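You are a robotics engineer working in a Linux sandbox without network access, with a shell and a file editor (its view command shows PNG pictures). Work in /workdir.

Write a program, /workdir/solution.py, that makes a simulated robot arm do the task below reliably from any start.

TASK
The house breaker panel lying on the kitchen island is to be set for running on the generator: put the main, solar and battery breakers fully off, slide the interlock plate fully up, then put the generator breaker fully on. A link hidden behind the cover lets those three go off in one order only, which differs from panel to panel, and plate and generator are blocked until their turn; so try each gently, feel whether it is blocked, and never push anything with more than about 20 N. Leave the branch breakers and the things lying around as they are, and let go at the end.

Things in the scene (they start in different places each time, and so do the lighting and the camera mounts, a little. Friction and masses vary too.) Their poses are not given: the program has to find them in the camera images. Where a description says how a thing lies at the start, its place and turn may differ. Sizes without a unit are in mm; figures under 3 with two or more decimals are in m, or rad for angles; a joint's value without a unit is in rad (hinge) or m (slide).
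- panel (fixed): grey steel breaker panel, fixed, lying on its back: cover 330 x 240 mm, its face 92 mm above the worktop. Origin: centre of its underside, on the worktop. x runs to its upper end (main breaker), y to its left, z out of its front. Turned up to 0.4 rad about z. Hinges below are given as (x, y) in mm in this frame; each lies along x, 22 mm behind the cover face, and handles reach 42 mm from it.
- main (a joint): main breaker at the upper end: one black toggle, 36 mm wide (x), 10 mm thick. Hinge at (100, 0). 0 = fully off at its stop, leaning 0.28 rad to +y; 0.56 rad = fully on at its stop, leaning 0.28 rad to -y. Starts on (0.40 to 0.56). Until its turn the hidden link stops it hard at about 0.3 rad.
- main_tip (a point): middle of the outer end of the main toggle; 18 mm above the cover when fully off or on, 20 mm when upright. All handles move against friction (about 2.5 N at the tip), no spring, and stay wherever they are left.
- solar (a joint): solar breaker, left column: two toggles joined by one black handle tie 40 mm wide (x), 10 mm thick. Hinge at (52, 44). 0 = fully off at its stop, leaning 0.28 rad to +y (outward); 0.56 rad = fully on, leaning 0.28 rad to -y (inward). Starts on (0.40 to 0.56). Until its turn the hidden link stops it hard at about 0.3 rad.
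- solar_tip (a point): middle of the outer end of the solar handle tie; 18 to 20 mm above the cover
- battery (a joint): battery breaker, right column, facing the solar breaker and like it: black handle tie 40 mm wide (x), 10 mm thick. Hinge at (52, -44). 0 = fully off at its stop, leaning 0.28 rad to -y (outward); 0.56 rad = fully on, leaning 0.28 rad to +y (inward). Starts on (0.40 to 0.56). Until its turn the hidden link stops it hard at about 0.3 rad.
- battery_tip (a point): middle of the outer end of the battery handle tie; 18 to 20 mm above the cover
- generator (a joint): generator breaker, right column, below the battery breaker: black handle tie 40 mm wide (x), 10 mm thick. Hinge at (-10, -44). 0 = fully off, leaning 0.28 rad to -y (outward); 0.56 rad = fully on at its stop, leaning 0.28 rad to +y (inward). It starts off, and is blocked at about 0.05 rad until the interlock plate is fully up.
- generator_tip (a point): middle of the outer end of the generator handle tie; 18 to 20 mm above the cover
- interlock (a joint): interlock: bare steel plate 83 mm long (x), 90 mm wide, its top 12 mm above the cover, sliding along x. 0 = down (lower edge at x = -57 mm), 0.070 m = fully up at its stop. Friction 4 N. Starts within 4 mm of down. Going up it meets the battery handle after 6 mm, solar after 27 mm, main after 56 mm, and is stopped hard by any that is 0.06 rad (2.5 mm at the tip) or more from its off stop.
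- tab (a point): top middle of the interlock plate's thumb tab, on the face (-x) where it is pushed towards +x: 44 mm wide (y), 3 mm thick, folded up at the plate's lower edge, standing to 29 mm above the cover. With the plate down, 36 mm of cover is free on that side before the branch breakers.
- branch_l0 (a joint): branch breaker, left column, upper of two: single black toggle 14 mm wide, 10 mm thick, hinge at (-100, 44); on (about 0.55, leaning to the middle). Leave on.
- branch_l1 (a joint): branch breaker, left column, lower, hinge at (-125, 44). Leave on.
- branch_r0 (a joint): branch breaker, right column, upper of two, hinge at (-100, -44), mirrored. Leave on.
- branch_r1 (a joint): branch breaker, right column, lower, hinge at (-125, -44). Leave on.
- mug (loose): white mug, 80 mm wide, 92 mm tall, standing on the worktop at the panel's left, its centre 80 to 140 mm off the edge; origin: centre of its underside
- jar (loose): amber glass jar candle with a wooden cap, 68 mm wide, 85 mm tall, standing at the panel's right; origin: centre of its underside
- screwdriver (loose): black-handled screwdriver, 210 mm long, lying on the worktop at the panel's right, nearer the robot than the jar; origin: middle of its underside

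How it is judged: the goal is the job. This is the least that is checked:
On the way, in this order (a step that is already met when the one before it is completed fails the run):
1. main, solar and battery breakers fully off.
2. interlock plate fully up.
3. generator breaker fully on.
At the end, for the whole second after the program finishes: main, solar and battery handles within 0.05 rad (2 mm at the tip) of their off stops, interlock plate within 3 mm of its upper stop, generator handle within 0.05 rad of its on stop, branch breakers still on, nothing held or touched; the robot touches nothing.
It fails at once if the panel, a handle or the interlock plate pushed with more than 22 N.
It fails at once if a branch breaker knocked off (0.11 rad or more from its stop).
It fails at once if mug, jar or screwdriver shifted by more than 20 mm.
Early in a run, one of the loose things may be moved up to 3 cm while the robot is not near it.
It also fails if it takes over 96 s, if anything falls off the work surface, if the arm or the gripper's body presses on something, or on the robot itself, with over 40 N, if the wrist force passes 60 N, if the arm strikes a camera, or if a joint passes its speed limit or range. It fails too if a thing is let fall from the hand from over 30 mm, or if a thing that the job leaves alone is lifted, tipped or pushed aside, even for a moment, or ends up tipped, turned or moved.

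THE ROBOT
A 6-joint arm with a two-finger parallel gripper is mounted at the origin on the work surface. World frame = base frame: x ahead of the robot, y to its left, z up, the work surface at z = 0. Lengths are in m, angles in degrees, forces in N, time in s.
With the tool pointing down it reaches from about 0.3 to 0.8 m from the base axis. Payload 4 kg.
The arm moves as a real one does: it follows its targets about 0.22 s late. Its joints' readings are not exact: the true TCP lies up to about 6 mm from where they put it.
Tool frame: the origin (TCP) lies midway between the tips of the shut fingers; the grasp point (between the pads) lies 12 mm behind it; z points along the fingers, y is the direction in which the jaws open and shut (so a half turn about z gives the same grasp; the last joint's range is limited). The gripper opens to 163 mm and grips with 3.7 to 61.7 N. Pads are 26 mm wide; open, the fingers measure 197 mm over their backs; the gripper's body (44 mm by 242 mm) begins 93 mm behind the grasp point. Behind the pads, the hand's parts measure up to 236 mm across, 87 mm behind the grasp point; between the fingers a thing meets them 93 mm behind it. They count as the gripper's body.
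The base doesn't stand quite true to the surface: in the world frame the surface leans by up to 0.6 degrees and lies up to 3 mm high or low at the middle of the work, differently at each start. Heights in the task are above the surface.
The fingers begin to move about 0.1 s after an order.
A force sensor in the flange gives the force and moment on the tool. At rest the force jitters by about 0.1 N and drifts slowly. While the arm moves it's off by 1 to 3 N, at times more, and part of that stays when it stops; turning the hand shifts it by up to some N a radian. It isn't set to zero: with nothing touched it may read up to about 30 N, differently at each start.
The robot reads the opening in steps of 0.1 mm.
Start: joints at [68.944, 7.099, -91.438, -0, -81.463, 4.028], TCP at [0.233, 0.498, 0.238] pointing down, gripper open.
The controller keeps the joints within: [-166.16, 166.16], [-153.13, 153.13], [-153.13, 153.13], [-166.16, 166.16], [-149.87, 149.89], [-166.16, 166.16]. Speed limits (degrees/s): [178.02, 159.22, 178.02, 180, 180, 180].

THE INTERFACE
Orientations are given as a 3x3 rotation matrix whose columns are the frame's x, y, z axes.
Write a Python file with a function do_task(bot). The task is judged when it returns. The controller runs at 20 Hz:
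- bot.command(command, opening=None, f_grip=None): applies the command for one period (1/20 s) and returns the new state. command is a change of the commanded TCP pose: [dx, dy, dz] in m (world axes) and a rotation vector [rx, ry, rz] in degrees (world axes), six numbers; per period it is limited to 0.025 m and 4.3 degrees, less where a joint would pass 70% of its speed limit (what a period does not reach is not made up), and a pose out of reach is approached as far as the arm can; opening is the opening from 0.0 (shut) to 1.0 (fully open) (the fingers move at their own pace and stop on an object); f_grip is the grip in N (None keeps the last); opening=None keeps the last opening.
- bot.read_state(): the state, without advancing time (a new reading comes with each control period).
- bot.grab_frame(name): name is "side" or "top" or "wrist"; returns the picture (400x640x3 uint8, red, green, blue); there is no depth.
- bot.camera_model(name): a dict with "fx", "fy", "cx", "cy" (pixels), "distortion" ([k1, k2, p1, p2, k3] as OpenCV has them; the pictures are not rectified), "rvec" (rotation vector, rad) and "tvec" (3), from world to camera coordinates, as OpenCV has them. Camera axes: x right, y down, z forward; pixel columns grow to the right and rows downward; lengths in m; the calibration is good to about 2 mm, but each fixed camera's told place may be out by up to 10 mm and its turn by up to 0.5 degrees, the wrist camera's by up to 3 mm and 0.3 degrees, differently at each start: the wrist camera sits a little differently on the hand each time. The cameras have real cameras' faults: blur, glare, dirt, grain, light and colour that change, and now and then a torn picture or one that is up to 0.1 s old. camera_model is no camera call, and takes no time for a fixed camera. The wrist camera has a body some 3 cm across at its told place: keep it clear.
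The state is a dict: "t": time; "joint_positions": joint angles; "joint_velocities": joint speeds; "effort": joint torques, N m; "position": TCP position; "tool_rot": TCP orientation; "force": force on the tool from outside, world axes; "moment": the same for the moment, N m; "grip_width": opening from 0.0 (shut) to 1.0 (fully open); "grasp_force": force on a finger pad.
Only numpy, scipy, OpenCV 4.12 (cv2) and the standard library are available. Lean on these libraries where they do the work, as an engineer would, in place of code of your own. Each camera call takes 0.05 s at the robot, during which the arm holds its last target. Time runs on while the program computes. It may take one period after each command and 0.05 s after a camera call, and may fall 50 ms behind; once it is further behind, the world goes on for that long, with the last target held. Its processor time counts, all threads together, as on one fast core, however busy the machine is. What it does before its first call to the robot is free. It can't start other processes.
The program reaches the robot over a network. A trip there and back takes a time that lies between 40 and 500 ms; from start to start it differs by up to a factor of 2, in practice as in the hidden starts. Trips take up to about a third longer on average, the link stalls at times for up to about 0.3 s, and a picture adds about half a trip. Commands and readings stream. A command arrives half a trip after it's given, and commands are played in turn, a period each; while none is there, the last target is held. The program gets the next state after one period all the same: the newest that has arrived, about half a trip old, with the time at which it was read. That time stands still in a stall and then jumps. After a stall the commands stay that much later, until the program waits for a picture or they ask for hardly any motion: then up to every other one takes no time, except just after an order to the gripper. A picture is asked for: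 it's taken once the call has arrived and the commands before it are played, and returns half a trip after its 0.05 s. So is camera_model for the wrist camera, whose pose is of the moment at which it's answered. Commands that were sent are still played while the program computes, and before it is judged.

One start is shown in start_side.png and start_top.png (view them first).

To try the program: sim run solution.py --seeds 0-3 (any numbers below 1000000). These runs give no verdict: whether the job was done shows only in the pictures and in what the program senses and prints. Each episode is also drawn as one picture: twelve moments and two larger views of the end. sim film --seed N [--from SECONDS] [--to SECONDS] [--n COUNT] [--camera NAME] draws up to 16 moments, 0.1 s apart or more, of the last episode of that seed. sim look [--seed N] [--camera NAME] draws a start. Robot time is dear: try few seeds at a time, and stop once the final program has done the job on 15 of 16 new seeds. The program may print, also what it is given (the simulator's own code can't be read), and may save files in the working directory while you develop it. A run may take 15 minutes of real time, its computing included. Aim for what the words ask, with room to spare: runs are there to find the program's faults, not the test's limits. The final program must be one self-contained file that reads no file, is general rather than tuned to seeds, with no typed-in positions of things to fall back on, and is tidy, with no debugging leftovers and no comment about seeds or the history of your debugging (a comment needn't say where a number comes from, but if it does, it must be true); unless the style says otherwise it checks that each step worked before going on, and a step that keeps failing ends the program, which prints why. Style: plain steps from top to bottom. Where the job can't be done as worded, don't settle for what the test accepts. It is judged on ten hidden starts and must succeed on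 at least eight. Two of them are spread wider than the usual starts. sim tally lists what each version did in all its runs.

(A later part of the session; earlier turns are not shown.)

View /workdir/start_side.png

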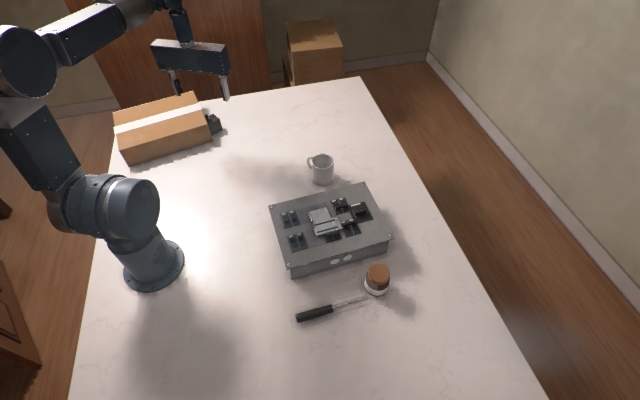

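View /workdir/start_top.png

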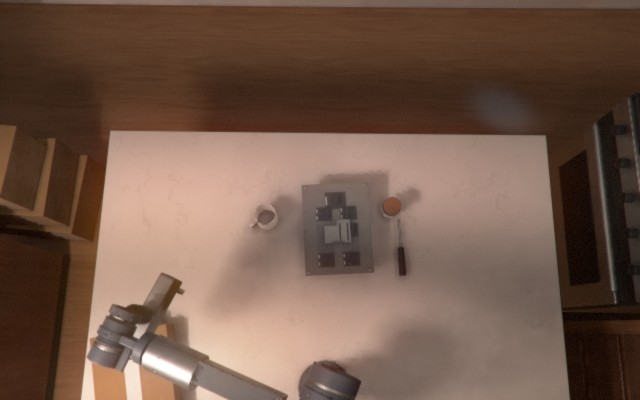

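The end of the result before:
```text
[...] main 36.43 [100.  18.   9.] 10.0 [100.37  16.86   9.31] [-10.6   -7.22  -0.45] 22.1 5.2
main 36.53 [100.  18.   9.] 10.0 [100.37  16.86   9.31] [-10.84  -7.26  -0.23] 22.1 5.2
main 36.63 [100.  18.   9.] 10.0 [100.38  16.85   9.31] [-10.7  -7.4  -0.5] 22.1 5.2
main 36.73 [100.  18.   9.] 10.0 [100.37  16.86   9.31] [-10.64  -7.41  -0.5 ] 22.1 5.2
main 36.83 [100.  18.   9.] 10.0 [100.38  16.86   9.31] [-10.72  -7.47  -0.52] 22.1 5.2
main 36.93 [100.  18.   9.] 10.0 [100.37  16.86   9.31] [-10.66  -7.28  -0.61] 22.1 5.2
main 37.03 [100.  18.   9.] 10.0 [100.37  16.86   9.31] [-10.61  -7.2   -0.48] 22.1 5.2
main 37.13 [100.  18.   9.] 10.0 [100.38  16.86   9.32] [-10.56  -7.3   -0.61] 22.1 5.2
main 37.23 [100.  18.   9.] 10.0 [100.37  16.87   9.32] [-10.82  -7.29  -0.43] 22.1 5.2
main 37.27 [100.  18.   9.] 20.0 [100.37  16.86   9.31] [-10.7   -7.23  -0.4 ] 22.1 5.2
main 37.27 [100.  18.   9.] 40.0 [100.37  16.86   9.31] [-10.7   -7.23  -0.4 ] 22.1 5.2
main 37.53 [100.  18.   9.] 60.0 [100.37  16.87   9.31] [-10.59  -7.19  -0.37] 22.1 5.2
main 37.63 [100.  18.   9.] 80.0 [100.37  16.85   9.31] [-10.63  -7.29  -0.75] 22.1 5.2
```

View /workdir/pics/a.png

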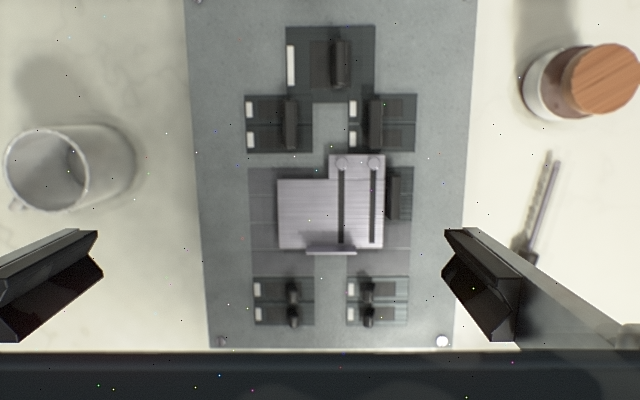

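```bash
cd /workdir; cat > solution.py <<'E'
"""Set the breaker panel for running on the generator.

The arm is stiff and is reached with a delay, so it never pushes anything itself. It stands
still while one jaw makes the stroke: the grip setting caps the push (at about twice the grip,
the jaws being coupled), and the jaw's place when it stalls tells which stop was met.

Lengths are in mm in the panel's frame, heights above the cover, unless marked otherwise.
"""
import cv2
import numpy as np
from scipy.optimize import least_squares
from scipy.spatial.transform import Rotation

MM = 1e-3
RATE = 20                   # control periods a second

# The panel as the cameras see it: dark breaker bodies (x0, x1, y0, y1), white labels (x, y, length).
COVER_HEIGHT = 92
BODIES = [(69, 131, -37, 37), (27, 77, 15, 73), (27, 77, -73, -15), (-35, 15, -73, -48),
          (-137.5, -87.5, 15, 73), (-137.5, -87.5, -73, -15)]
LABELS = [(100, 32.5, 32)] + [(x, y, 14) for x in (64.7, 39.3, -100, -125) for y in (69, -19.5)]

# Handles: x at which the finger takes it, y of its hinge, and the way along y that it has to go.
HANDLES = {"main": (100, 0, 1), "solar": (55, 44, 1), "battery": (55, -44, -1), "generator": (-13, -44, 1)}
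HANDLE_HEIGHT = 8           # of the fingertips when pushing a handle
HANDLE_AT_STOP = 3.5        # pad past the hinge line with the handle at its far stop
HANDLE_AT_LINK = -5.5       # the same with the handle held by the hidden link
HANDLE_SLACK = 2.5

TAB_X, TAB_HALF_WIDTH = -57, 22
TAB_HEIGHT = 19             # of the fingertips when touching the tab
PLATE_TRAVEL = 70
PLATE_SLACK = 6

FULL_OPENING = 163
FINGER_THICKNESS = 17
HOVER_HEIGHT = 48
LOOK_POINT = (0, 23, 165)   # TCP place that puts the wrist camera over the breakers
HANDLE_GRIPS = (4.2, 5.5)   # N, first and second try
PLATE_GRIPS = (5.5, 7.0)    # N, first and second try
STROKE_SPEED = 60           # mm of opening a second


class StepFailed(Exception):
    """A step did not work, and going on would be wrong."""


class Frame:
    """The panel's frame raised to the cover face: origin in m in the world, yaw in rad."""

    def __init__(self, x, y, z, yaw):
        self.origin = np.array([x, y, z])
        self.yaw = yaw
        self.axes = Rotation.from_euler("z", yaw).as_matrix()

    def world(self, point):
        return self.origin + np.asarray(point) * MM @ self.axes.T

    def local(self, point):
        return (point - self.origin) @ self.axes / MM

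    def shifted(self, x, y):
        return Frame(*self.world([x, y, 0]), self.yaw)


# ---------------------------------------------------------------- seeing

def project(points, cam):
    matrix = np.array([[cam["fx"], 0, cam["cx"]], [0, cam["fy"], cam["cy"]], [0, 0, 1]])
    rvec, tvec, distortion = (np.asarray(cam[key], float) for key in ("rvec", "tvec", "distortion"))
    pixels, _ = cv2.projectPoints(points.reshape(-1, 3), rvec, tvec, matrix, distortion)
    return pixels.reshape(points.shape[:-1] + (2,))


def band_pass(image, step):
    return image - cv2.GaussianBlur(image, None, 30 / step)


def plan_view(picture, cam, frame, half_x, half_y, step):
    """The picture's contrast on the cover plane; rows run along x, columns along y."""
    grey = cv2.medianBlur(cv2.cvtColor(picture, cv2.COLOR_RGB2GRAY), 3)
    x, y = np.mgrid[-half_x:half_x + 1:step, -half_y:half_y + 1:step]
    pixels = project(frame.world(np.dstack([x, y, 0 * x])), cam).astype(np.float32)
    view = cv2.remap(np.log(grey + np.float32(8)), pixels, None, cv2.INTER_LINEAR,
                     borderMode=cv2.BORDER_REPLICATE)
    return band_pass(view, step)


def cover_pattern(half_x, half_y, step):
    """A drawing of the cover, laid out like a plan view."""
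    x, y = np.mgrid[-half_x:half_x + 1, -half_y:half_y + 1]
    pattern = np.where((abs(x) < 165) & (abs(y) < 120), 1.0, 1.6).astype(np.float32)
    for x0, x1, y0, y1 in BODIES:
        pattern[(x > x0) & (x < x1) & (y > y0) & (y < y1)] = 0
    for label_x, label_y, length in LABELS:
        pattern[(abs(x - label_x) < length / 2) & (abs(y - label_y) < 3)] = 1.6
    return band_pass(cv2.GaussianBlur(pattern, None, step / 2)[::step, ::step], step)


def match_cover(picture, cam, guess, pattern_size, reach, turns, step):
    """Score and frame of the drawing's best match within a reach and some turns (degrees) of a guess."""
    pattern = cover_pattern(*pattern_size, step)
    half = reach + pattern_size[0]
    view = plan_view(picture, cam, guess, half, half, step)
    middle = (len(view) - 1) / 2
    best = (-1, guess)
    for turn in turns:
        turned = cv2.warpAffine(view, cv2.getRotationMatrix2D((middle, middle), -turn, 1), view.shape)
        _, score, _, (column, row) = cv2.minMaxLoc(cv2.matchTemplate(turned, pattern, cv2.TM_CCOEFF_NORMED))
        if score > best[0]:
            shift = (np.array([row, column]) + (np.array(pattern.shape) - 1) / 2 - middle) * step
            best = (score, Frame(*guess.origin, guess.yaw + np.radians(turn)).shifted(*shift))
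    return best


def refine_cover(picture, cam, frame):
    """Score and frame, height included, from aligning the drawing with all but the plate."""
    half_x, half_y = 150, 90
    pattern = cover_pattern(half_x, half_y, 1)
    x, y = np.mgrid[-half_x:half_x + 1, -half_y:half_y + 1]
    off_plate = np.uint8((x < -75) | (x > 35) | (y < -80) | (y > 55))
    corners = np.array([[cx, cy, 0] for cx in (-130, 130) for cy in (-70, 70)], float)
    stop = (cv2.TERM_CRITERIA_COUNT | cv2.TERM_CRITERIA_EPS, 30, 1e-4)
    for _ in range(2):
        view = plan_view(picture, cam, frame, half_x, half_y, 1)
        try:
            score, warp = cv2.findTransformECC(pattern, view, np.eye(2, 3, dtype=np.float32),
                                               cv2.MOTION_AFFINE, stop, off_plate, 5)
        except cv2.error:
            return 0, frame
        seen_yx = cv2.transform(corners[None, :, 1::-1] + [half_y, half_x], warp)[0] - [half_y, half_x]
        pixels = project(frame.world(np.c_[seen_yx[:, ::-1], np.zeros(4)]), cam)
        fit = least_squares(lambda pose: (project(Frame(*pose).world(corners), cam) - pixels).ravel(),
                            [*frame.origin, frame.yaw])
        frame = Frame(*fit.x)
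    return score, frame


def find_panel_roughly(bot):
    """Search the whole work area in the fixed cameras' pictures."""
    work_area = Frame(0.55, 0, COVER_HEIGHT * MM, 0)
    for name in ("top", "side", "top", "side"):
        score, frame = match_cover(bot.grab_frame(name), bot.camera_model(name), work_area,
                                   (180, 132), 390, range(-180, 180, 5), 6)
        if score > 0.5:
            return frame
    raise StepFailed("the fixed cameras do not show the panel")


def find_panel_closely(bot, rough):
    """Measure the panel with the wrist camera until two pictures agree."""
    cam = bot.camera_model("wrist")
    found = []
    for _ in range(6):
        picture = bot.grab_frame("wrist")
        _, frame = match_cover(picture, cam, rough, (150, 90), 48, range(-8, 9, 2), 3)
        score, frame = refine_cover(picture, cam, frame)
        if score < 0.6 or abs(frame.origin[2] / MM - COVER_HEIGHT) > 15:
            continue
        for other in found:
            if np.linalg.norm(frame.local(other.origin)) < 1.5 and abs(frame.yaw - other.yaw) < 0.01:
                return Frame(*(frame.origin + other.origin) / 2, (frame.yaw + other.yaw) / 2)
        found.append(frame)
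    raise StepFailed("the wrist camera gives no steady view of the panel")


# ---------------------------------------------------------------- moving

class Hand:
    """Keeps the commanded pose and opening, and moves the downward hand in the panel's frame."""

    def __init__(self, bot, panel):
        self.bot = bot
        self.panel = panel
        self.state = bot.read_state()
        self.position = np.array(self.state["position"])
        self.rotation = Rotation.from_matrix(self.state["tool_rot"])
        self.opening = FULL_OPENING
        self.grip = HANDLE_GRIPS[0]

    def step(self, change=(0, 0, 0, 0, 0, 0)):
        self.state = self.bot.command(np.array(change, float), self.opening / FULL_OPENING, self.grip)

    def width(self):
        return self.state["grip_width"] * FULL_OPENING

    def move(self, point, turn=None):
        """Send a smooth straight move; `turn` is the hand's yaw from the panel's, in degrees."""
        shift = self.panel.world(point) - self.position
        spin = np.zeros(3)
        if turn is not None:
            rotation = Rotation.from_euler("xz", [np.pi, self.panel.yaw + np.radians(turn)])
            spin = (rotation * self.rotation.inv()).as_rotvec(degrees=True)
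            self.rotation = rotation
        seconds = max(0.3, 3 * np.sqrt(np.linalg.norm(shift)), np.linalg.norm(spin) / 50)
        progress = (1 - np.cos(np.linspace(0, np.pi, int(seconds * RATE) + 1))) / 2
        for share in np.diff(progress):
            self.step(np.r_[shift, spin] * share)
        self.position = self.position + shift

    def arrive(self, tolerance):
        """Wait until arm and jaws are where they were sent."""
        for _ in range(3 * RATE):
            tilt = (Rotation.from_matrix(self.state["tool_rot"]) * self.rotation.inv()).magnitude()
            if (np.linalg.norm(self.state["position"] - self.position) < tolerance * MM
                    and tilt < 0.02 and abs(self.width() - self.opening) < 2):
                return
            self.step()
        raise StepFailed("the hand did not get to where it was sent")

    def pause(self, seconds):
        for _ in range(round(seconds * RATE)):
            self.step()

    def rise(self):
        x, y, _ = self.panel.local(self.position)
        self.move([x, y, HOVER_HEIGHT])

    def stroke(self, point, turn, start, end, grip, direction):
        """Lower the hand at a point, run the jaws from one opening towards another, let go and rise.

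        Returns the TCP's place and the opening at which the jaws stalled against something that
        resists along `direction`.
        """
        self.opening, self.grip = start, grip
        self.move([point[0], point[1], HOVER_HEIGHT], turn)
        self.arrive(3)
        self.move(point)
        self.arrive(2.5)
        free_force = np.array(self.state["force"])
        for self.opening in np.linspace(start, end, round(abs(end - start) / STROKE_SPEED * RATE)):
            self.step()
        stalled = self.wait_for_stall(free_force, self.panel.axes @ direction)
        place, width = self.panel.local(self.state["position"]), self.width()
        self.opening = start
        self.pause(0.5)
        self.rise()
        if not stalled:
            raise StepFailed("the finger felt no stop where there should be one")
        return place, width

    def wait_for_stall(self, free_force, direction):
        """True once the jaws have stood still for 0.3 s with the wrist feeling their push."""
        since, width = self.state["t"], self.width()
        for _ in range(3 * RATE):
            self.step()
            pushing = (free_force - self.state["force"]) @ direction > self.grip
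            if not pushing or abs(self.width() - width) > 0.35:
                since, width = self.state["t"], self.width()
            elif self.state["t"] - since >= 0.3:
                return True
        return False


# ---------------------------------------------------------------- the steps

def feel_sideways_error(hand):
    """Touch the side of the plate's tab, which cannot give way along y, to see how far off the cameras are."""
    place, width = hand.stroke([TAB_X + 2, 11, TAB_HEIGHT], 0, 90, 44, HANDLE_GRIPS[0], [0, 1, 0])
    error = place[1] - width / 2 + TAB_HALF_WIDTH
    if abs(error) > 8:
        raise StepFailed(f"the tab was felt {error:.1f} mm from where it was seen")
    return error


def push_handle(hand, name):
    """Push a handle over with a closing jaw: True if it reached its stop, False if the link held it."""
    x, hinge_y, way = HANDLES[name]
    for grip in HANDLE_GRIPS:
        place, width = hand.stroke([x, hinge_y + way * 18, HANDLE_HEIGHT], 0, 86, 14, grip, [0, way, 0])
        reached = way * (place[1] - hinge_y) - width / 2
        print(f"{name}: stopped at {reached:+.1f} mm (far stop {HANDLE_AT_STOP:+.1f}, link {HANDLE_AT_LINK:+.1f})")
        if abs(reached - HANDLE_AT_STOP) < HANDLE_SLACK:
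            return True
        if abs(reached - HANDLE_AT_LINK) < HANDLE_SLACK:
            return False
    raise StepFailed(f"the {name} handle is stuck away from its stop")


def switch_off_supplies(hand):
    """Find the link's order by trying each breaker that is still on."""
    still_on = ["main", "solar", "battery"]
    while still_on:
        for name in still_on:
            if push_handle(hand, name):
                still_on.remove(name)
                break
        else:
            raise StepFailed("blocked in every order: " + ", ".join(still_on))


def slide_plate_up(hand):
    """Push the tab with the back of an opening jaw; the other runs down between the branch breakers."""
    turn = np.copysign(90, hand.state["joint_positions"][5])
    point = [TAB_X - FINGER_THICKNESS - 6, 0, TAB_HEIGHT - 2]
    for grip in PLATE_GRIPS:
        place, width = hand.stroke(point, turn, 0, FULL_OPENING, grip, [1, 0, 0])
        travel = place[0] + width / 2 + FINGER_THICKNESS - TAB_X
        print(f"plate: stopped at {travel:.1f} mm (upper stop {PLATE_TRAVEL})")
        if abs(travel - PLATE_TRAVEL) < PLATE_SLACK:
            return
    raise StepFailed("the interlock plate is blocked short of its upper stop")


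def do_task(bot):
    try:
        hand = Hand(bot, find_panel_roughly(bot))
        hand.move(LOOK_POINT, 0)
        hand.arrive(1.5)
        hand.pause(0.3)
        hand.panel = find_panel_closely(bot, hand.panel)
        hand.panel = hand.panel.shifted(0, feel_sideways_error(hand))

        switch_off_supplies(hand)
        slide_plate_up(hand)
        if not push_handle(hand, "generator"):
            raise StepFailed("the generator handle stopped halfway")

        hand.arrive(3)
        print("Done: main, solar and battery off, plate up, generator on.")
    except StepFailed as reason:
        print(f"Stopped: {reason}.")
E
cat > tail.py <<'E'

import pickle,time
_task=do_task
_H=Hand.__init__;G={}
def _init(self,*a): _H(self,*a);G['h']=self
Hand.__init__=_init
_S=Hand.stroke
def _stroke(self,point,turn,start,end,grip,direction):
    L=G['log'];n=len(L)
    try: return _S(self,point,turn,start,end,grip,direction)
    finally:
        seg=[l for l in L[n:] if l[1]!=start/FULL_OPENING]
        f=np.array([(l[0]['force']-seg[0][0]['force'])@self.panel.axes for l in seg]);w=np.array([l[0]['grip_width']*163 for l in seg])
        mv=abs(w-w[-1])>3
        print('   t=%.1f'%self.state['t'],point,'max|F| %.1f'%np.linalg.norm(f,axis=1).max(),'moving lat %.1f'%(-f[mv]@direction).max(),'end',f[-1].round(1),'w %.1f'%w[-1])
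Hand.stroke=_stroke
_R=refine_cover
def refine_cover(*a):
    s,f=_R(*a);print('   ecc %.2f'%s,(f.origin*1e3).round(1),round(f.yaw,4));return s,f
_M=match_cover
def match_cover(*a):
    s,f=_M(*a);print('   match %.2f'%s,(f.origin*1e3).round(1),round(f.yaw,3));return s,f
_E=feel_sideways_error
def feel_sideways_error(h):
    e=_E(h);print('   yerr %.1f'%e);return e
class Proxy:
    def __init__(s,b): s.b=b;G['log']=[];G['pics']=[]
    def command(s,c,o=None,f=None):
        st=s.b.command(c,o,f);G['log'].append((st,o,f));return st
    def read_state(s): return s.b.read_state()
    def grab_frame(s,n):
        p=s.b.grab_frame(n);G['pics'].append((n,p));return p
    def camera_model(s,n):
        G[n]=s.b.camera_model(n);return G[n]
def do_task(bot):
    b=Proxy(bot);_task(b);h=G.pop('h');print('   end t',h.state['t'])
    if ZT and h.state['t']<80:
        h.opening=0;h.move([-13,98,48],0);h.move([-13,98,6]);h.arrive(1.5);h.pause(.4);f0=h.state['force'][2]
        for i in range(200):
            h.step([0,0,-6e-5,0,0,0]);h.position[2]-=6e-5
            if h.state['force'][2]-f0>2.5:break
        print('   cover z %.1f'%h.panel.local(h.state['position'])[2]);h.rise()
    h.opening=163;h.move(LOOK_POINT,0);h.arrive(2);b.grab_frame('wrist');G['endcam']=bot.camera_model('wrist')
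    G['panel']=(*h.panel.origin,h.panel.yaw)
    pickle.dump(G,open('d/r_%d.pkl'%time.time_ns(),'wb'))
E
(cat solution.py; echo ZT=1; cat tail.py) > dev.py; sim run dev.py --seeds 0-1
```

```text
seed 0: ran (45.13 s, 0.14 s of it while the program computed)
  peaks (forces smoothed over 0.04 s; joint_speed as a share of its limit): {'wrist_N': 13.25, 'joint_speed': 0.32}
  printed:
       match 0.71 [ 549.7 -149.    92. ] -0.873
       match 0.77 [ 539.  -150.6   92. ] -0.838
       ecc 0.85 [ 539.7 -151.9   92.8] -0.8466
       match 0.77 [ 539.  -150.6   92. ] -0.838
       ecc 0.85 [ 539.7 -151.8   92.8] -0.8465
       t=8.2 [-55, 11, 19] max|F| 11.5 moving lat 0.1 end [-3.  -8.1  7.3] w 59.6
       yerr 2.4
       t=13.2 [100, 18, 8] max|F| 12.5 moving lat 7.7 end [-1.4 -8.8  7.3] w 51.3
    main: stopped at -8.2 mm (far stop +3.5, link -5.5)
       t=17.0 [100, 18, 8] max|F| 13.6 moving lat 0.5 end [  0.4 -11.1   7.2] w 51.5
    main: stopped at -7.8 mm (far stop +3.5, link -5.5)
       t=21.6 [55, 62, 8] max|F| 11.9 moving lat 6.4 end [-0.4 -8.1  8.7] w 49.8
    solar: stopped at -6.9 mm (far stop +3.5, link -5.5)
       t=26.6 [55, -62, 8] max|F| 8.7 moving lat 5.1 end [ 1.4  8.4 -0.5] w 22.0
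    battery: stopped at +6.2 mm (far stop +3.5, link -5.5)
       t=30.9 [55, -62, 8] max|F| 12.9 moving lat 0.4 end [-5.5 10.7 -0.6] w 22.9
    battery: stopped at +6.3 mm (far stop +3.5, link -5.5)
    Stopped: the battery handle is stuck away from its stop.
       end t 30.9417
       cover z -2.2
seed 1: ran (40.03 s, 0.12 s of it while the program computed)
  peaks (forces smoothed over 0.04 s; joint_speed as a share of its limit): {'wrist_N': 11.76, 'joint_speed': 0.2}
  printed:
       match 0.81 [574.5 206.6  92. ] 0.873
       match 0.80 [581.9 187.8  92. ] 0.838
       ecc 0.89 [584.  187.9  91.9] 0.8422
       match 0.80 [581.9 187.8  92. ] 0.838
       ecc 0.89 [583.9 187.9  91.9] 0.8423
       t=7.6 [-55, 11, 19] max|F| 8.8 moving lat 0.5 end [-1.1 -8.2 -0.5] w 63.9
       yerr -0.0
       t=12.5 [100, 18, 8] max|F| 11.5 moving lat 4.5 end [-1.8 -8.9  6.9] w 51.4
    main: stopped at -8.0 mm (far stop +3.5, link -5.5)
       t=16.9 [55, 62, 8] max|F| 10.6 moving lat 5.8 end [-1.8 -9.1  4.5] w 48.1
    solar: stopped at -6.3 mm (far stop +3.5, link -5.5)
       t=21.9 [55, -62, 8] max|F| 9.6 moving lat 4.1 end [-0.9  8.1  3.6] w 20.6
    battery: stopped at +6.8 mm (far stop +3.5, link -5.5)
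       t=25.7 [55, -62, 8] max|F| 11.3 moving lat 0.0 end [ 2.1 10.6  3.3] w 21.7
    battery: stopped at +7.0 mm (far stop +3.5, link -5.5)
    Stopped: the battery handle is stuck away from its stop.
       end t 25.7
       cover z -2.9
seed 0 drawn, picture: /workdir/pics/film_8_0.png
seed 1 drawn, picture: /workdir/pics/film_8_1.png
2 run
```

```bash
cd /workdir; (cat solution.py; echo "ZT=1;HANDLE_SLACK=4.4;HANDLE_AT_LINK=-5.6"; cat tail.py) > dev.py; sim run dev.py --seeds 2-5
```

```text
seed 2: ran (54.58 s, 0.12 s of it while the program computed)
  peaks (forces smoothed over 0.04 s; joint_speed as a share of its limit): {'wrist_N': 14.99, 'joint_speed': 0.39}
  printed:
       match 0.75 [608.  -84.6  92. ] -0.611
       match 0.84 [593.  -85.6  92. ] -0.576
       ecc 0.95 [592.3 -83.5  89.8] -0.5917
       match 0.84 [590.5 -83.9  92. ] -0.576
       ecc 0.95 [592.3 -83.4  89.8] -0.5917
       t=8.3 [-55, 11, 19] max|F| 10.2 moving lat 0.3 end [-2.4 -8.4  5.2] w 59.8
       yerr 2.7
       t=13.2 [100, 18, 8] max|F| 12.4 moving lat 4.8 end [-2.2 -9.   7.6] w 49.0
    main: stopped at -6.7 mm (far stop +3.5, link -5.6)
       t=17.8 [55, 62, 8] max|F| 9.6 moving lat 3.9 end [ 0.  -8.3  3.8] w 25.6
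    solar: stopped at +4.7 mm (far stop +3.5, link -5.6)
       t=22.4 [100, 18, 8] max|F| 8.3 moving lat 5.8 end [ 1.  -8.   2.1] w 25.8
    main: stopped at +4.8 mm (far stop +3.5, link -5.6)
       t=27.3 [55, -62, 8] max|F| 9.0 moving lat 6.4 end [ 1.6  8.8 -0.4] w 23.3
    battery: stopped at +5.6 mm (far stop +3.5, link -5.6)
       t=34.5 [-80, 0, 17] max|F| 15.1 moving lat 4.4 end [-11.1  -4.    9.2] w 159.5
    plate: stopped at 72.8 mm (upper stop 70)
       t=40.2 [-13, -26, 8] max|F| 8.7 moving lat 4.6 end [-0.2 -7.8  3.3] w 24.3
    generator: stopped at +5.0 mm (far stop +3.5, link -5.6)
    Done: main, solar and battery off, plate up, generator on.
       end t 40.3833
       cover z -2.0
seed 3: ran (52.5 s, 0.11 s of it while the program computed)
  peaks (forces smoothed over 0.04 s; joint_speed as a share of its limit): {'wrist_N': 15.92, 'joint_speed': 0.42}
  printed:
       match 0.71 [ 571.  -124.8   92. ] 0.262
       match 0.87 [ 563.5 -120.8   92. ] 0.297
       ecc 0.93 [ 564.8 -120.9   89.9] 0.2929
       match 0.87 [ 563.5 -120.8   92. ] 0.297
       ecc 0.93 [ 564.8 -120.9   89.9] 0.293
       t=8.4 [-55, 11, 19] max|F| 8.8 moving lat 0.0 end [-1.7 -8.3 -0.7] w 60.8
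       yerr 2.2
       t=13.5 [100, 18, 8] max|F| 8.7 moving lat 5.2 end [ 1.7 -8.5 -0.5] w 28.0
    main: stopped at +3.7 mm (far stop +3.5, link -5.6)
       t=18.2 [55, 62, 8] max|F| 9.4 moving lat 4.0 end [-0.7 -8.1 -0.4] w 28.8
    solar: stopped at +3.9 mm (far stop +3.5, link -5.6)
       t=23.3 [55, -62, 8] max|F| 9.5 moving lat 4.7 end [-0.2  8.3  4.6] w 20.7
    battery: stopped at +6.6 mm (far stop +3.5, link -5.6)
       t=30.4 [-80, 0, 17] max|F| 16.0 moving lat 4.6 end [-11.    4.   10.5] w 155.8
    plate: stopped at 71.7 mm (upper stop 70)
       t=36.2 [-13, -26, 8] max|F| 8.9 moving lat 4.8 end [-1.  -8.7  0.5] w 26.0
    generator: stopped at +5.1 mm (far stop +3.5, link -5.6)
    Done: main, solar and battery off, plate up, generator on.
       end t 36.4333
       cover z -4.0
seed 4: ran (52.6 s, 0.21 s of it while the program computed)
  peaks (forces smoothed over 0.04 s; joint_speed as a share of its limit): {'wrist_N': 14.69, 'joint_speed': 0.39}
  printed:
       match 0.77 [542.3 129.3  92. ] -0.175
       match 0.72 [543.7 119.9  92. ] -0.175
       ecc 0.84 [544.8 118.   91.8] -0.166
       match 0.72 [543.7 119.9  92. ] -0.175
       ecc 0.84 [544.8 118.1  91.9] -0.1658
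       t=7.9 [-55, 11, 19] max|F| 10.8 moving lat 0.6 end [-2.2 -8.8  6. ] w 60.8
       yerr 1.9
       t=12.9 [100, 18, 8] max|F| 13.0 moving lat 5.5 end [-2.1 -8.1  9.7] w 50.3
    main: stopped at -7.8 mm (far stop +3.5, link -5.6)
       t=17.5 [55, 62, 8] max|F| 9.5 moving lat 6.3 end [ 0.2 -8.4  3.6] w 27.6
    solar: stopped at +3.5 mm (far stop +3.5, link -5.6)
       t=22.1 [100, 18, 8] max|F| 10.0 moving lat 6.4 end [-0.8 -8.7  2.4] w 26.9
    main: stopped at +3.4 mm (far stop +3.5, link -5.6)
       t=26.9 [55, -62, 8] max|F| 9.1 moving lat 5.4 end [1.2 7.9 0.3] w 24.5
    battery: stopped at +5.3 mm (far stop +3.5, link -5.6)
       t=34.0 [-80, 0, 17] max|F| 14.9 moving lat 6.1 end [-11.6  -3.    8.8] w 154.0
    plate: stopped at 70.1 mm (upper stop 70)
       t=39.8 [-13, -26, 8] max|F| 9.8 moving lat 6.0 end [ 1.1 -9.   3.1] w 25.5
    generator: stopped at +4.0 mm (far stop +3.5, link -5.6)
    Done: main, solar and battery off, plate up, generator on.
       end t 40.1917
       cover z -0.4
seed 5: ran (53.14 s, 0.11 s of it while the program computed)
  peaks (forces smoothed over 0.04 s; joint_speed as a share of its limit): {'wrist_N': 15.01, 'joint_speed': 0.4}
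  printed:
       match 0.71 [542.3 187.4  92. ] -0.087
       match 0.85 [542.1 184.4  92. ] -0.052
       ecc 0.92 [541.3 185.2  90.3] -0.0453
       match 0.85 [542.1 184.4  92. ] -0.052
       ecc 0.92 [541.3 185.2  90.3] -0.0453
       t=7.9 [-55, 11, 19] max|F| 10.0 moving lat 0.0 end [-1.9 -8.1  5.1] w 59.4
       yerr 2.6
       t=12.9 [100, 18, 8] max|F| 11.5 moving lat 6.3 end [-0.9 -8.2  7.7] w 49.6
    main: stopped at -7.0 mm (far stop +3.5, link -5.6)
       t=17.4 [55, 62, 8] max|F| 9.7 moving lat 6.0 end [-0.5 -8.4  4.3] w 27.2
    solar: stopped at +4.3 mm (far stop +3.5, link -5.6)
       t=22.2 [100, 18, 8] max|F| 8.9 moving lat 5.3 end [-1.3 -8.2  3.3] w 25.7
    main: stopped at +4.5 mm (far stop +3.5, link -5.6)
       t=27.0 [55, -62, 8] max|F| 8.7 moving lat 5.2 end [ 0.3  8.7 -0.1] w 24.4
    battery: stopped at +5.1 mm (far stop +3.5, link -5.6)
       t=34.1 [-80, 0, 17] max|F| 15.0 moving lat 4.7 end [-11.1  -3.5   9.3] w 150.5
    plate: stopped at 68.7 mm (upper stop 70)
       t=39.8 [-13, -26, 8] max|F| 9.1 moving lat 5.1 end [ 1.  -8.6  2.4] w 24.6
    generator: stopped at +4.8 mm (far stop +3.5, link -5.6)
    Done: main, solar and battery off, plate up, generator on.
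       end t 40.075
       cover z -0.5
seed 2 drawn, picture: /workdir/pics/film_12_2.png
seed 3 drawn, picture: /workdir/pics/film_12_3.png
seed 4 drawn, picture: /workdir/pics/film_12_4.png
seed 5 drawn, picture: /workdir/pics/film_12_5.png
4 run
```

View /workdir/pics/film_12_3.png

```bash
cd /workdir; cat > ends.py <<'E'
import pickle,glob,sys
from solution import *
fs=sorted(glob.glob('d/r_*'))[-int(sys.argv[1]):];rows=[]
for f in fs:
    G=pickle.load(open(f,'rb'));F=Frame(*G['panel'])
    X,Y=np.mgrid[150:-150:-.6,90:-90:-.6]
    w=[p for n,p in G['pics'] if n=='wrist'];col=[]
    for im,cam in ((w[0],G['wrist']),(w[-1],G['endcam'])):
        v=cv2.remap(im,project(F.world(np.dstack([X,Y,0*X])),cam).astype('f4'),None,cv2.INTER_CUBIC)
        v=(255*np.clip(v/np.percentile(v,99),0,1)**.6).astype('u1');col.append(v)
    rows.append(np.vstack(col))
cv2.imwrite('pics/a.png',np.hstack(rows)[...,::-1])
E
python3 ends.py 4
```

View /workdir/pics/a.png

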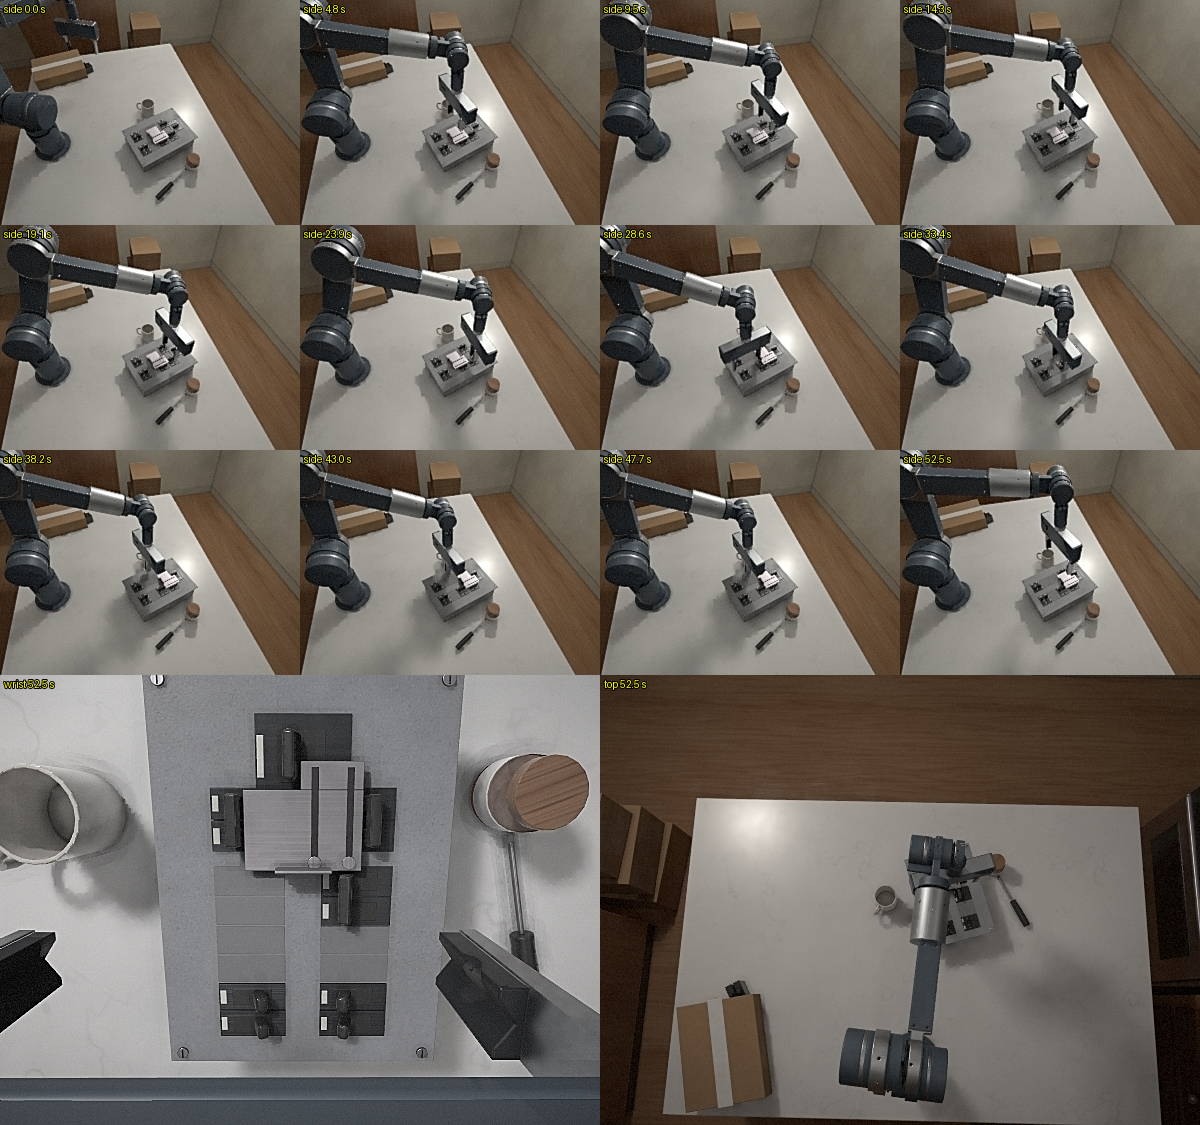

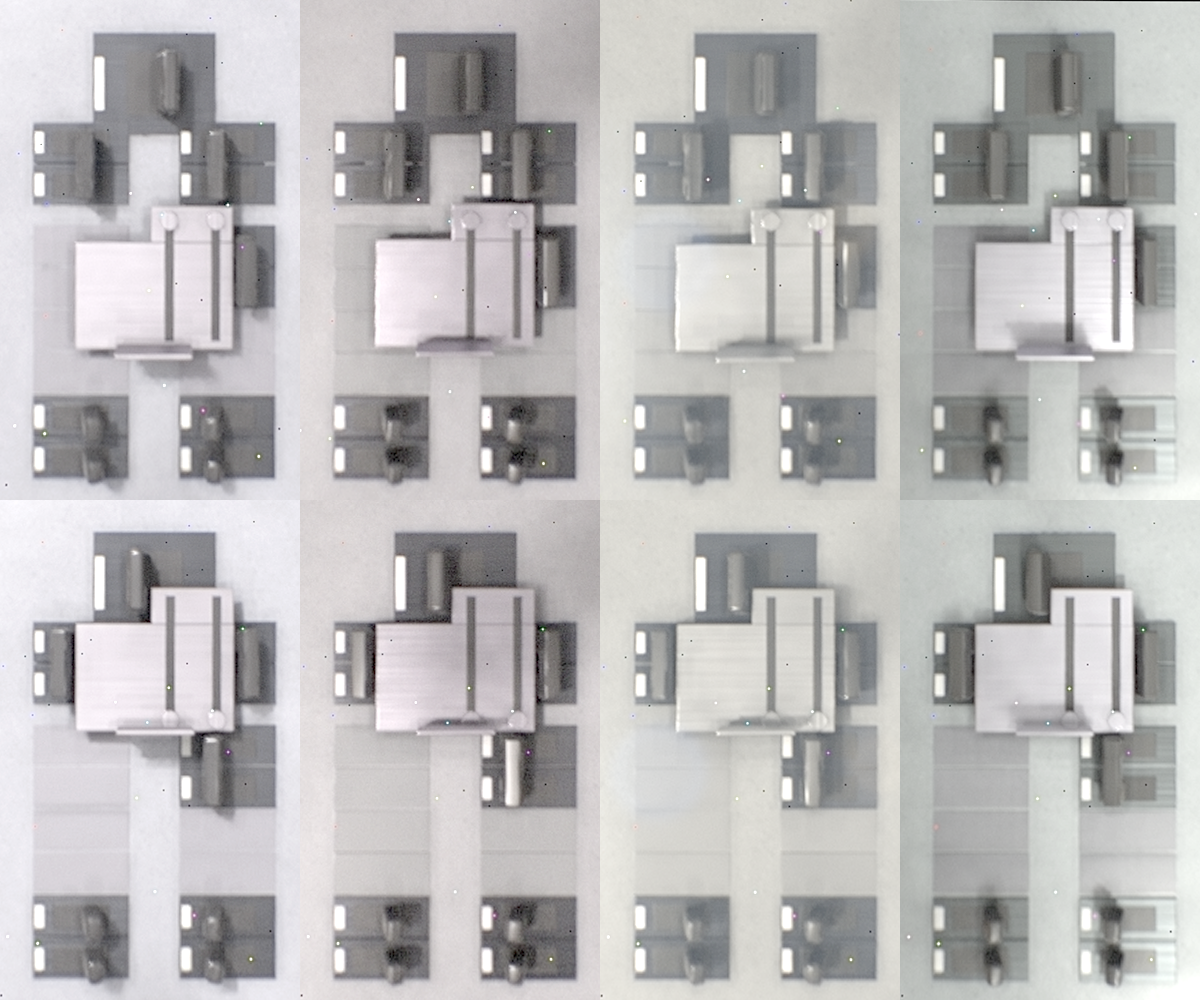

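```bash
cd /workdir; cat > edit.py <<'E'
s=open('solution.py').read()
a=s.index('HANDLE_HEIGHT = 8');b=s.index('class StepFailed')
s=s[:a]+'''HANDLE_HEIGHT = 7           # of the fingertips when pushing a handle
HANDLE_AT_STOP = 5          # pad past the hinge line at the far stop; the link holds it some 12 mm sooner
HANDLE_SLACK = 3.5

TAB_X, TAB_HALF_WIDTH = -57, 22
TAB_HEIGHT = 17             # of the fingertips when touching the tab
TAB_CLEARANCE = 12          # between the tab and the finger coming down behind it
PLATE_TRAVEL = 70
PLATE_SLACK = 6

FULL_OPENING = 163
FINGER_THICKNESS = 17
HOVER_HEIGHT = 48
LOOK_POINT = (0, 23, 165)   # TCP place that puts the wrist camera over the breakers
GENTLE, FIRM = 4.5, 5.7     # grips in N, for a first and a second try
STROKE_SPEED = 60           # mm of opening a second


'''+s[b:]
s=s.replace("self.grip = HANDLE_GRIPS[0]","self.grip = GENTLE")
a=s.index('    def rise(self)')
s=s[:a]+'''    def stroke(self, point, turn, start, end, grip, direction):
        """Lower the hand at a point, run the jaws from one opening towards another, let go and rise.

        Returns whether something stopped the push along `direction`, and the TCP's place and the
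        opening at the end of the stroke.
        """
        above = [point[0], point[1], HOVER_HEIGHT]
        self.opening, self.grip = start, grip
        self.move(above, turn)
        self.arrive(3)
        try:
            self.move(point)
            self.arrive(2.5)
            self.pause(0.2)
            free_force = np.array(self.state["force"])
            for opening in np.linspace(start, end, round(abs(end - start) / STROKE_SPEED * RATE)):
                self.opening = opening
                self.step()
            stopped = self.wait_for_jaws(free_force, self.panel.axes @ direction)
            return stopped, self.panel.local(self.state["position"]), self.width()
        finally:
            self.opening = start
            self.pause(0.6)
            self.move(above)

    def wait_for_jaws(self, free_force, direction):
        """False once the jaws have run their way; True once they stand short of it, the wrist feeling the push."""
        since, width = self.state["t"], self.width()
        for _ in range(4 * RATE):
            self.step()
            if abs(self.width() - self.opening) < 2:
                return False
            pushing = (free_force - self.state["force"]) @ direction > self.grip
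            if not pushing or abs(self.width() - width) > 0.35:
                since, width = self.state["t"], self.width()
            elif self.state["t"] - since >= 0.4:
                return True
        raise StepFailed("the jaws stalled, but the wrist feels no steady push")


# ---------------------------------------------------------------- the steps

def feel_sideways_error(hand):
    """Touch the side of the plate's tab, which cannot give way along y, to see how far off the cameras are."""
    stopped, place, width = hand.stroke([TAB_X + 2, 11, TAB_HEIGHT], 0, 90, 40, GENTLE, [0, 1, 0])
    error = place[1] - width / 2 + TAB_HALF_WIDTH
    if not stopped or abs(error) > 8:
        raise StepFailed("the plate's tab is not where it was seen")
    return error


def push_handle(hand, name, grip):
    """Push a handle over with a closing jaw: True if it reached its stop, False if it was blocked."""
    x, hinge_y, way = HANDLES[name]
    stopped, place, width = hand.stroke([x, hinge_y + way * 20, HANDLE_HEIGHT], 0, 90, 10, grip, [0, way, 0])
    short = HANDLE_AT_STOP - (way * (place[1] - hinge_y) - width / 2)
    if not stopped or short < -HANDLE_SLACK:
        raise StepFailed(f"the finger went past the {name} handle's stop")
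    at_stop = short < HANDLE_SLACK
    print(f"{name}: {'at its stop' if at_stop else 'blocked'} ({short:+.1f} mm to go)")
    return at_stop


def throw_one_of(hand, names):
    """Try the handles gently, then a little more firmly, until one goes over; return its name."""
    for grip in (GENTLE, FIRM):
        for name in names:
            if push_handle(hand, name, grip):
                return name
    raise StepFailed("still blocked: " + ", ".join(names))


def push_plate(hand, turn, travel, opening, grip):
    """Push the tab on from a known travel with the back of an opening jaw; return (stopped, new travel).

    The other jaw runs the opposite way, down the free lane between the branch breakers.
    """
    x = TAB_X + travel - TAB_CLEARANCE - FINGER_THICKNESS
    stopped, place, width = hand.stroke([x, 0, TAB_HEIGHT], turn, 0, opening, grip, [1, 0, 0])
    travel = place[0] + width / 2 + FINGER_THICKNESS - TAB_X
    print(f"plate: {'stopped' if stopped else 'free'} at {travel:.1f} of {PLATE_TRAVEL} mm")
    return stopped, travel


def slide_plate_up(hand):
    """The slide takes more than one stroke of a jaw: go most of the way, then on to the stop."""
    turn = np.copysign(90, hand.state["joint_positions"][5])
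    _, travel = push_plate(hand, turn, 0, 120, GENTLE)
    for grip in (GENTLE, FIRM):
        opening = min(FULL_OPENING, 2 * (TAB_CLEARANCE + PLATE_TRAVEL - travel + 2 * PLATE_SLACK))
        stopped, travel = push_plate(hand, turn, travel, opening, grip)
        if stopped and abs(travel - PLATE_TRAVEL) < PLATE_SLACK:
            return
    raise StepFailed("the interlock plate did not come to its upper stop")


def do_task(bot):
    try:
        # Find the panel: from afar, from close by, then by touch.
        hand = Hand(bot, find_panel_roughly(bot))
        hand.move(LOOK_POINT, 0)
        hand.arrive(1.5)
        hand.pause(0.3)
        hand.panel = find_panel_closely(bot, hand.panel)
        hand.panel = hand.panel.shifted(0, feel_sideways_error(hand))

        # Switch the supplies off in whichever order the hidden link allows.
        still_on = ["main", "solar", "battery"]
        while still_on:
            still_on.remove(throw_one_of(hand, still_on))

        # Slide the plate up and switch the generator on.
        slide_plate_up(hand)
        throw_one_of(hand, ["generator"])

        # End with the hand clear of the panel.
        hand.arrive(3)
        print("Done: main, solar and battery off, plate up, generator on.")
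    except StepFailed as reason:
        print(f"Stopped: {reason}.")
'''
open('solution.py','w').write(s)
t=open('tail.py').read()
a=t.index("    if ZT and");b=t.index("    h.opening=163")
t=t[:a]+'''    for x,y in ZT:
        h.opening=0;h.move([x,y,48],0);h.arrive(2);h.move([x,y,5]);h.arrive(1.5);h.pause(.4);f0=h.state['force'][2]
        for i in range(200):
            h.step([0,0,-6e-5,0,0,0]);h.position[2]-=6e-5
            if h.state['force'][2]-f0>2.5:break
        print('   z at',x,y,'%.1f'%h.panel.local(h.state['position'])[2]);h.move([x,y,48])
'''+t[b:]
open('tail.py','w').write(t)
E
python3 edit.py; (cat solution.py; echo "ZT=[(-13,-68),(-13,-100)]"; cat tail.py) > dev.py; sim run dev.py --seeds 0-1
```

```text
seed 0: ran (82.21 s, 0.15 s of it while the program computed)
  peaks (forces smoothed over 0.04 s; joint_speed as a share of its limit): {'wrist_N': 13.33, 'joint_speed': 0.4}
  printed:
       match 0.71 [ 549.7 -149.    92. ] -0.873
       match 0.77 [ 539.  -150.6   92. ] -0.838
       ecc 0.85 [ 539.7 -151.9   92.8] -0.8466
       match 0.77 [ 539.  -150.6   92. ] -0.838
       ecc 0.85 [ 539.7 -151.8   92.8] -0.8465
       t=8.7 [-55, 11, 17] max|F| 12.2 moving lat 0.3 end [-2.8 -8.9  7.8] w 59.4
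       yerr 2.4
       t=14.2 [100, 20, 7] max|F| 12.7 moving lat 5.3 end [-1.4 -8.1  9.6] w 55.1
    main: blocked (+13.1 mm to go)
       t=19.4 [55, 64, 7] max|F| 12.8 moving lat 6.7 end [-2.4 -9.2  6.5] w 52.8
    solar: blocked (+11.8 mm to go)
       t=24.8 [55, -64, 7] max|F| 8.9 moving lat 5.2 end [-0.9  8.8 -0.1] w 26.6
    battery: at its stop (-0.9 mm to go)
       t=30.1 [100, 20, 7] max|F| 12.4 moving lat 4.2 end [-2.9 -8.6  7.7] w 50.6
    main: blocked (+11.0 mm to go)
       t=35.4 [55, 64, 7] max|F| 10.6 moving lat 3.9 end [ 0.5 -9.   5.2] w 31.8
    solar: at its stop (+1.4 mm to go)
       t=40.5 [100, 20, 7] max|F| 9.9 moving lat 3.9 end [-2.7 -8.4  4.2] w 31.2
    main: at its stop (+1.6 mm to go)
       t=47.1 [-86, 0, 17] max|F| 5.3 moving lat 3.9 end [-3.6 -2.7  1.3] w 118.5
    plate: free at 46.6 of 70 mm
       t=52.2 [np.float64(-39.37316561159169), 0, 17] max|F| 9.8 moving lat 4.8 end [-8.2  1.9  4.3] w 75.3
    plate: stopped at 72.1 of 70 mm
       t=58.5 [-13, -24, 7] max|F| 11.2 moving lat 5.2 end [-0.9 -9.7  5.6] w 29.1
    generator: at its stop (+0.8 mm to go)
    Done: main, solar and battery off, plate up, generator on.
       end t 58.8
       z at -13 -68 -2.5
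       z at -13 -100 -2.6
seed 1: ran (78.9 s, 0.15 s of it while the program computed)
  peaks (forces smoothed over 0.04 s; joint_speed as a share of its limit): {'wrist_N': 10.56, 'joint_speed': 0.43}
  printed:
       match 0.81 [574.5 206.6  92. ] 0.873
       match 0.80 [581.9 187.8  92. ] 0.838
       ecc 0.89 [584.  187.9  91.9] 0.8422
       match 0.80 [581.9 187.8  92. ] 0.838
       ecc 0.89 [583.9 187.9  91.9] 0.8423
       t=8.1 [-55, 11, 17] max|F| 9.5 moving lat 0.1 end [-0.3 -9.2 -2. ] w 63.9
       yerr -0.1
       t=13.6 [100, 20, 7] max|F| 10.0 moving lat 5.4 end [-1.5 -9.2  2. ] w 54.3
    main: blocked (+13.0 mm to go)
       t=18.7 [55, 64, 7] max|F| 9.9 moving lat 4.1 end [-1.2 -9.1  3.5] w 51.8
    solar: blocked (+11.2 mm to go)
       t=24.2 [55, -64, 7] max|F| 10.9 moving lat 5.6 end [0.9 9.4 3.9] w 25.8
    battery: at its stop (-1.5 mm to go)
       t=29.4 [100, 20, 7] max|F| 9.2 moving lat 4.1 end [-0.8 -8.6 -0.3] w 31.8
    main: at its stop (+1.6 mm to go)
       t=34.5 [55, 64, 7] max|F| 9.4 moving lat 3.7 end [-2.3 -8.8 -0. ] w 32.5
    solar: at its stop (+1.5 mm to go)
       t=40.9 [-86, 0, 17] max|F| 5.4 moving lat 4.0 end [-3.7 -1.3 -1.1] w 118.9
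    plate: free at 46.9 of 70 mm
       t=46.0 [np.float64(-39.13141408952654), 0, 17] max|F| 10.5 moving lat 5.3 end [-8.6 -4.2  3.7] w 77.5
    plate: stopped at 73.3 of 70 mm
       t=52.3 [-13, -24, 7] max|F| 10.5 moving lat 4.5 end [-2.8 -9.2  1.1] w 29.2
    generator: at its stop (+0.3 mm to go)
    Done: main, solar and battery off, plate up, generator on.
       end t 52.5833
       z at -13 -68 -4.0
       z at -13 -100 -4.3
seed 0 drawn, picture: /workdir/pics/film_14_0.png
seed 1 drawn, picture: /workdir/pics/film_14_1.png
2 run
```

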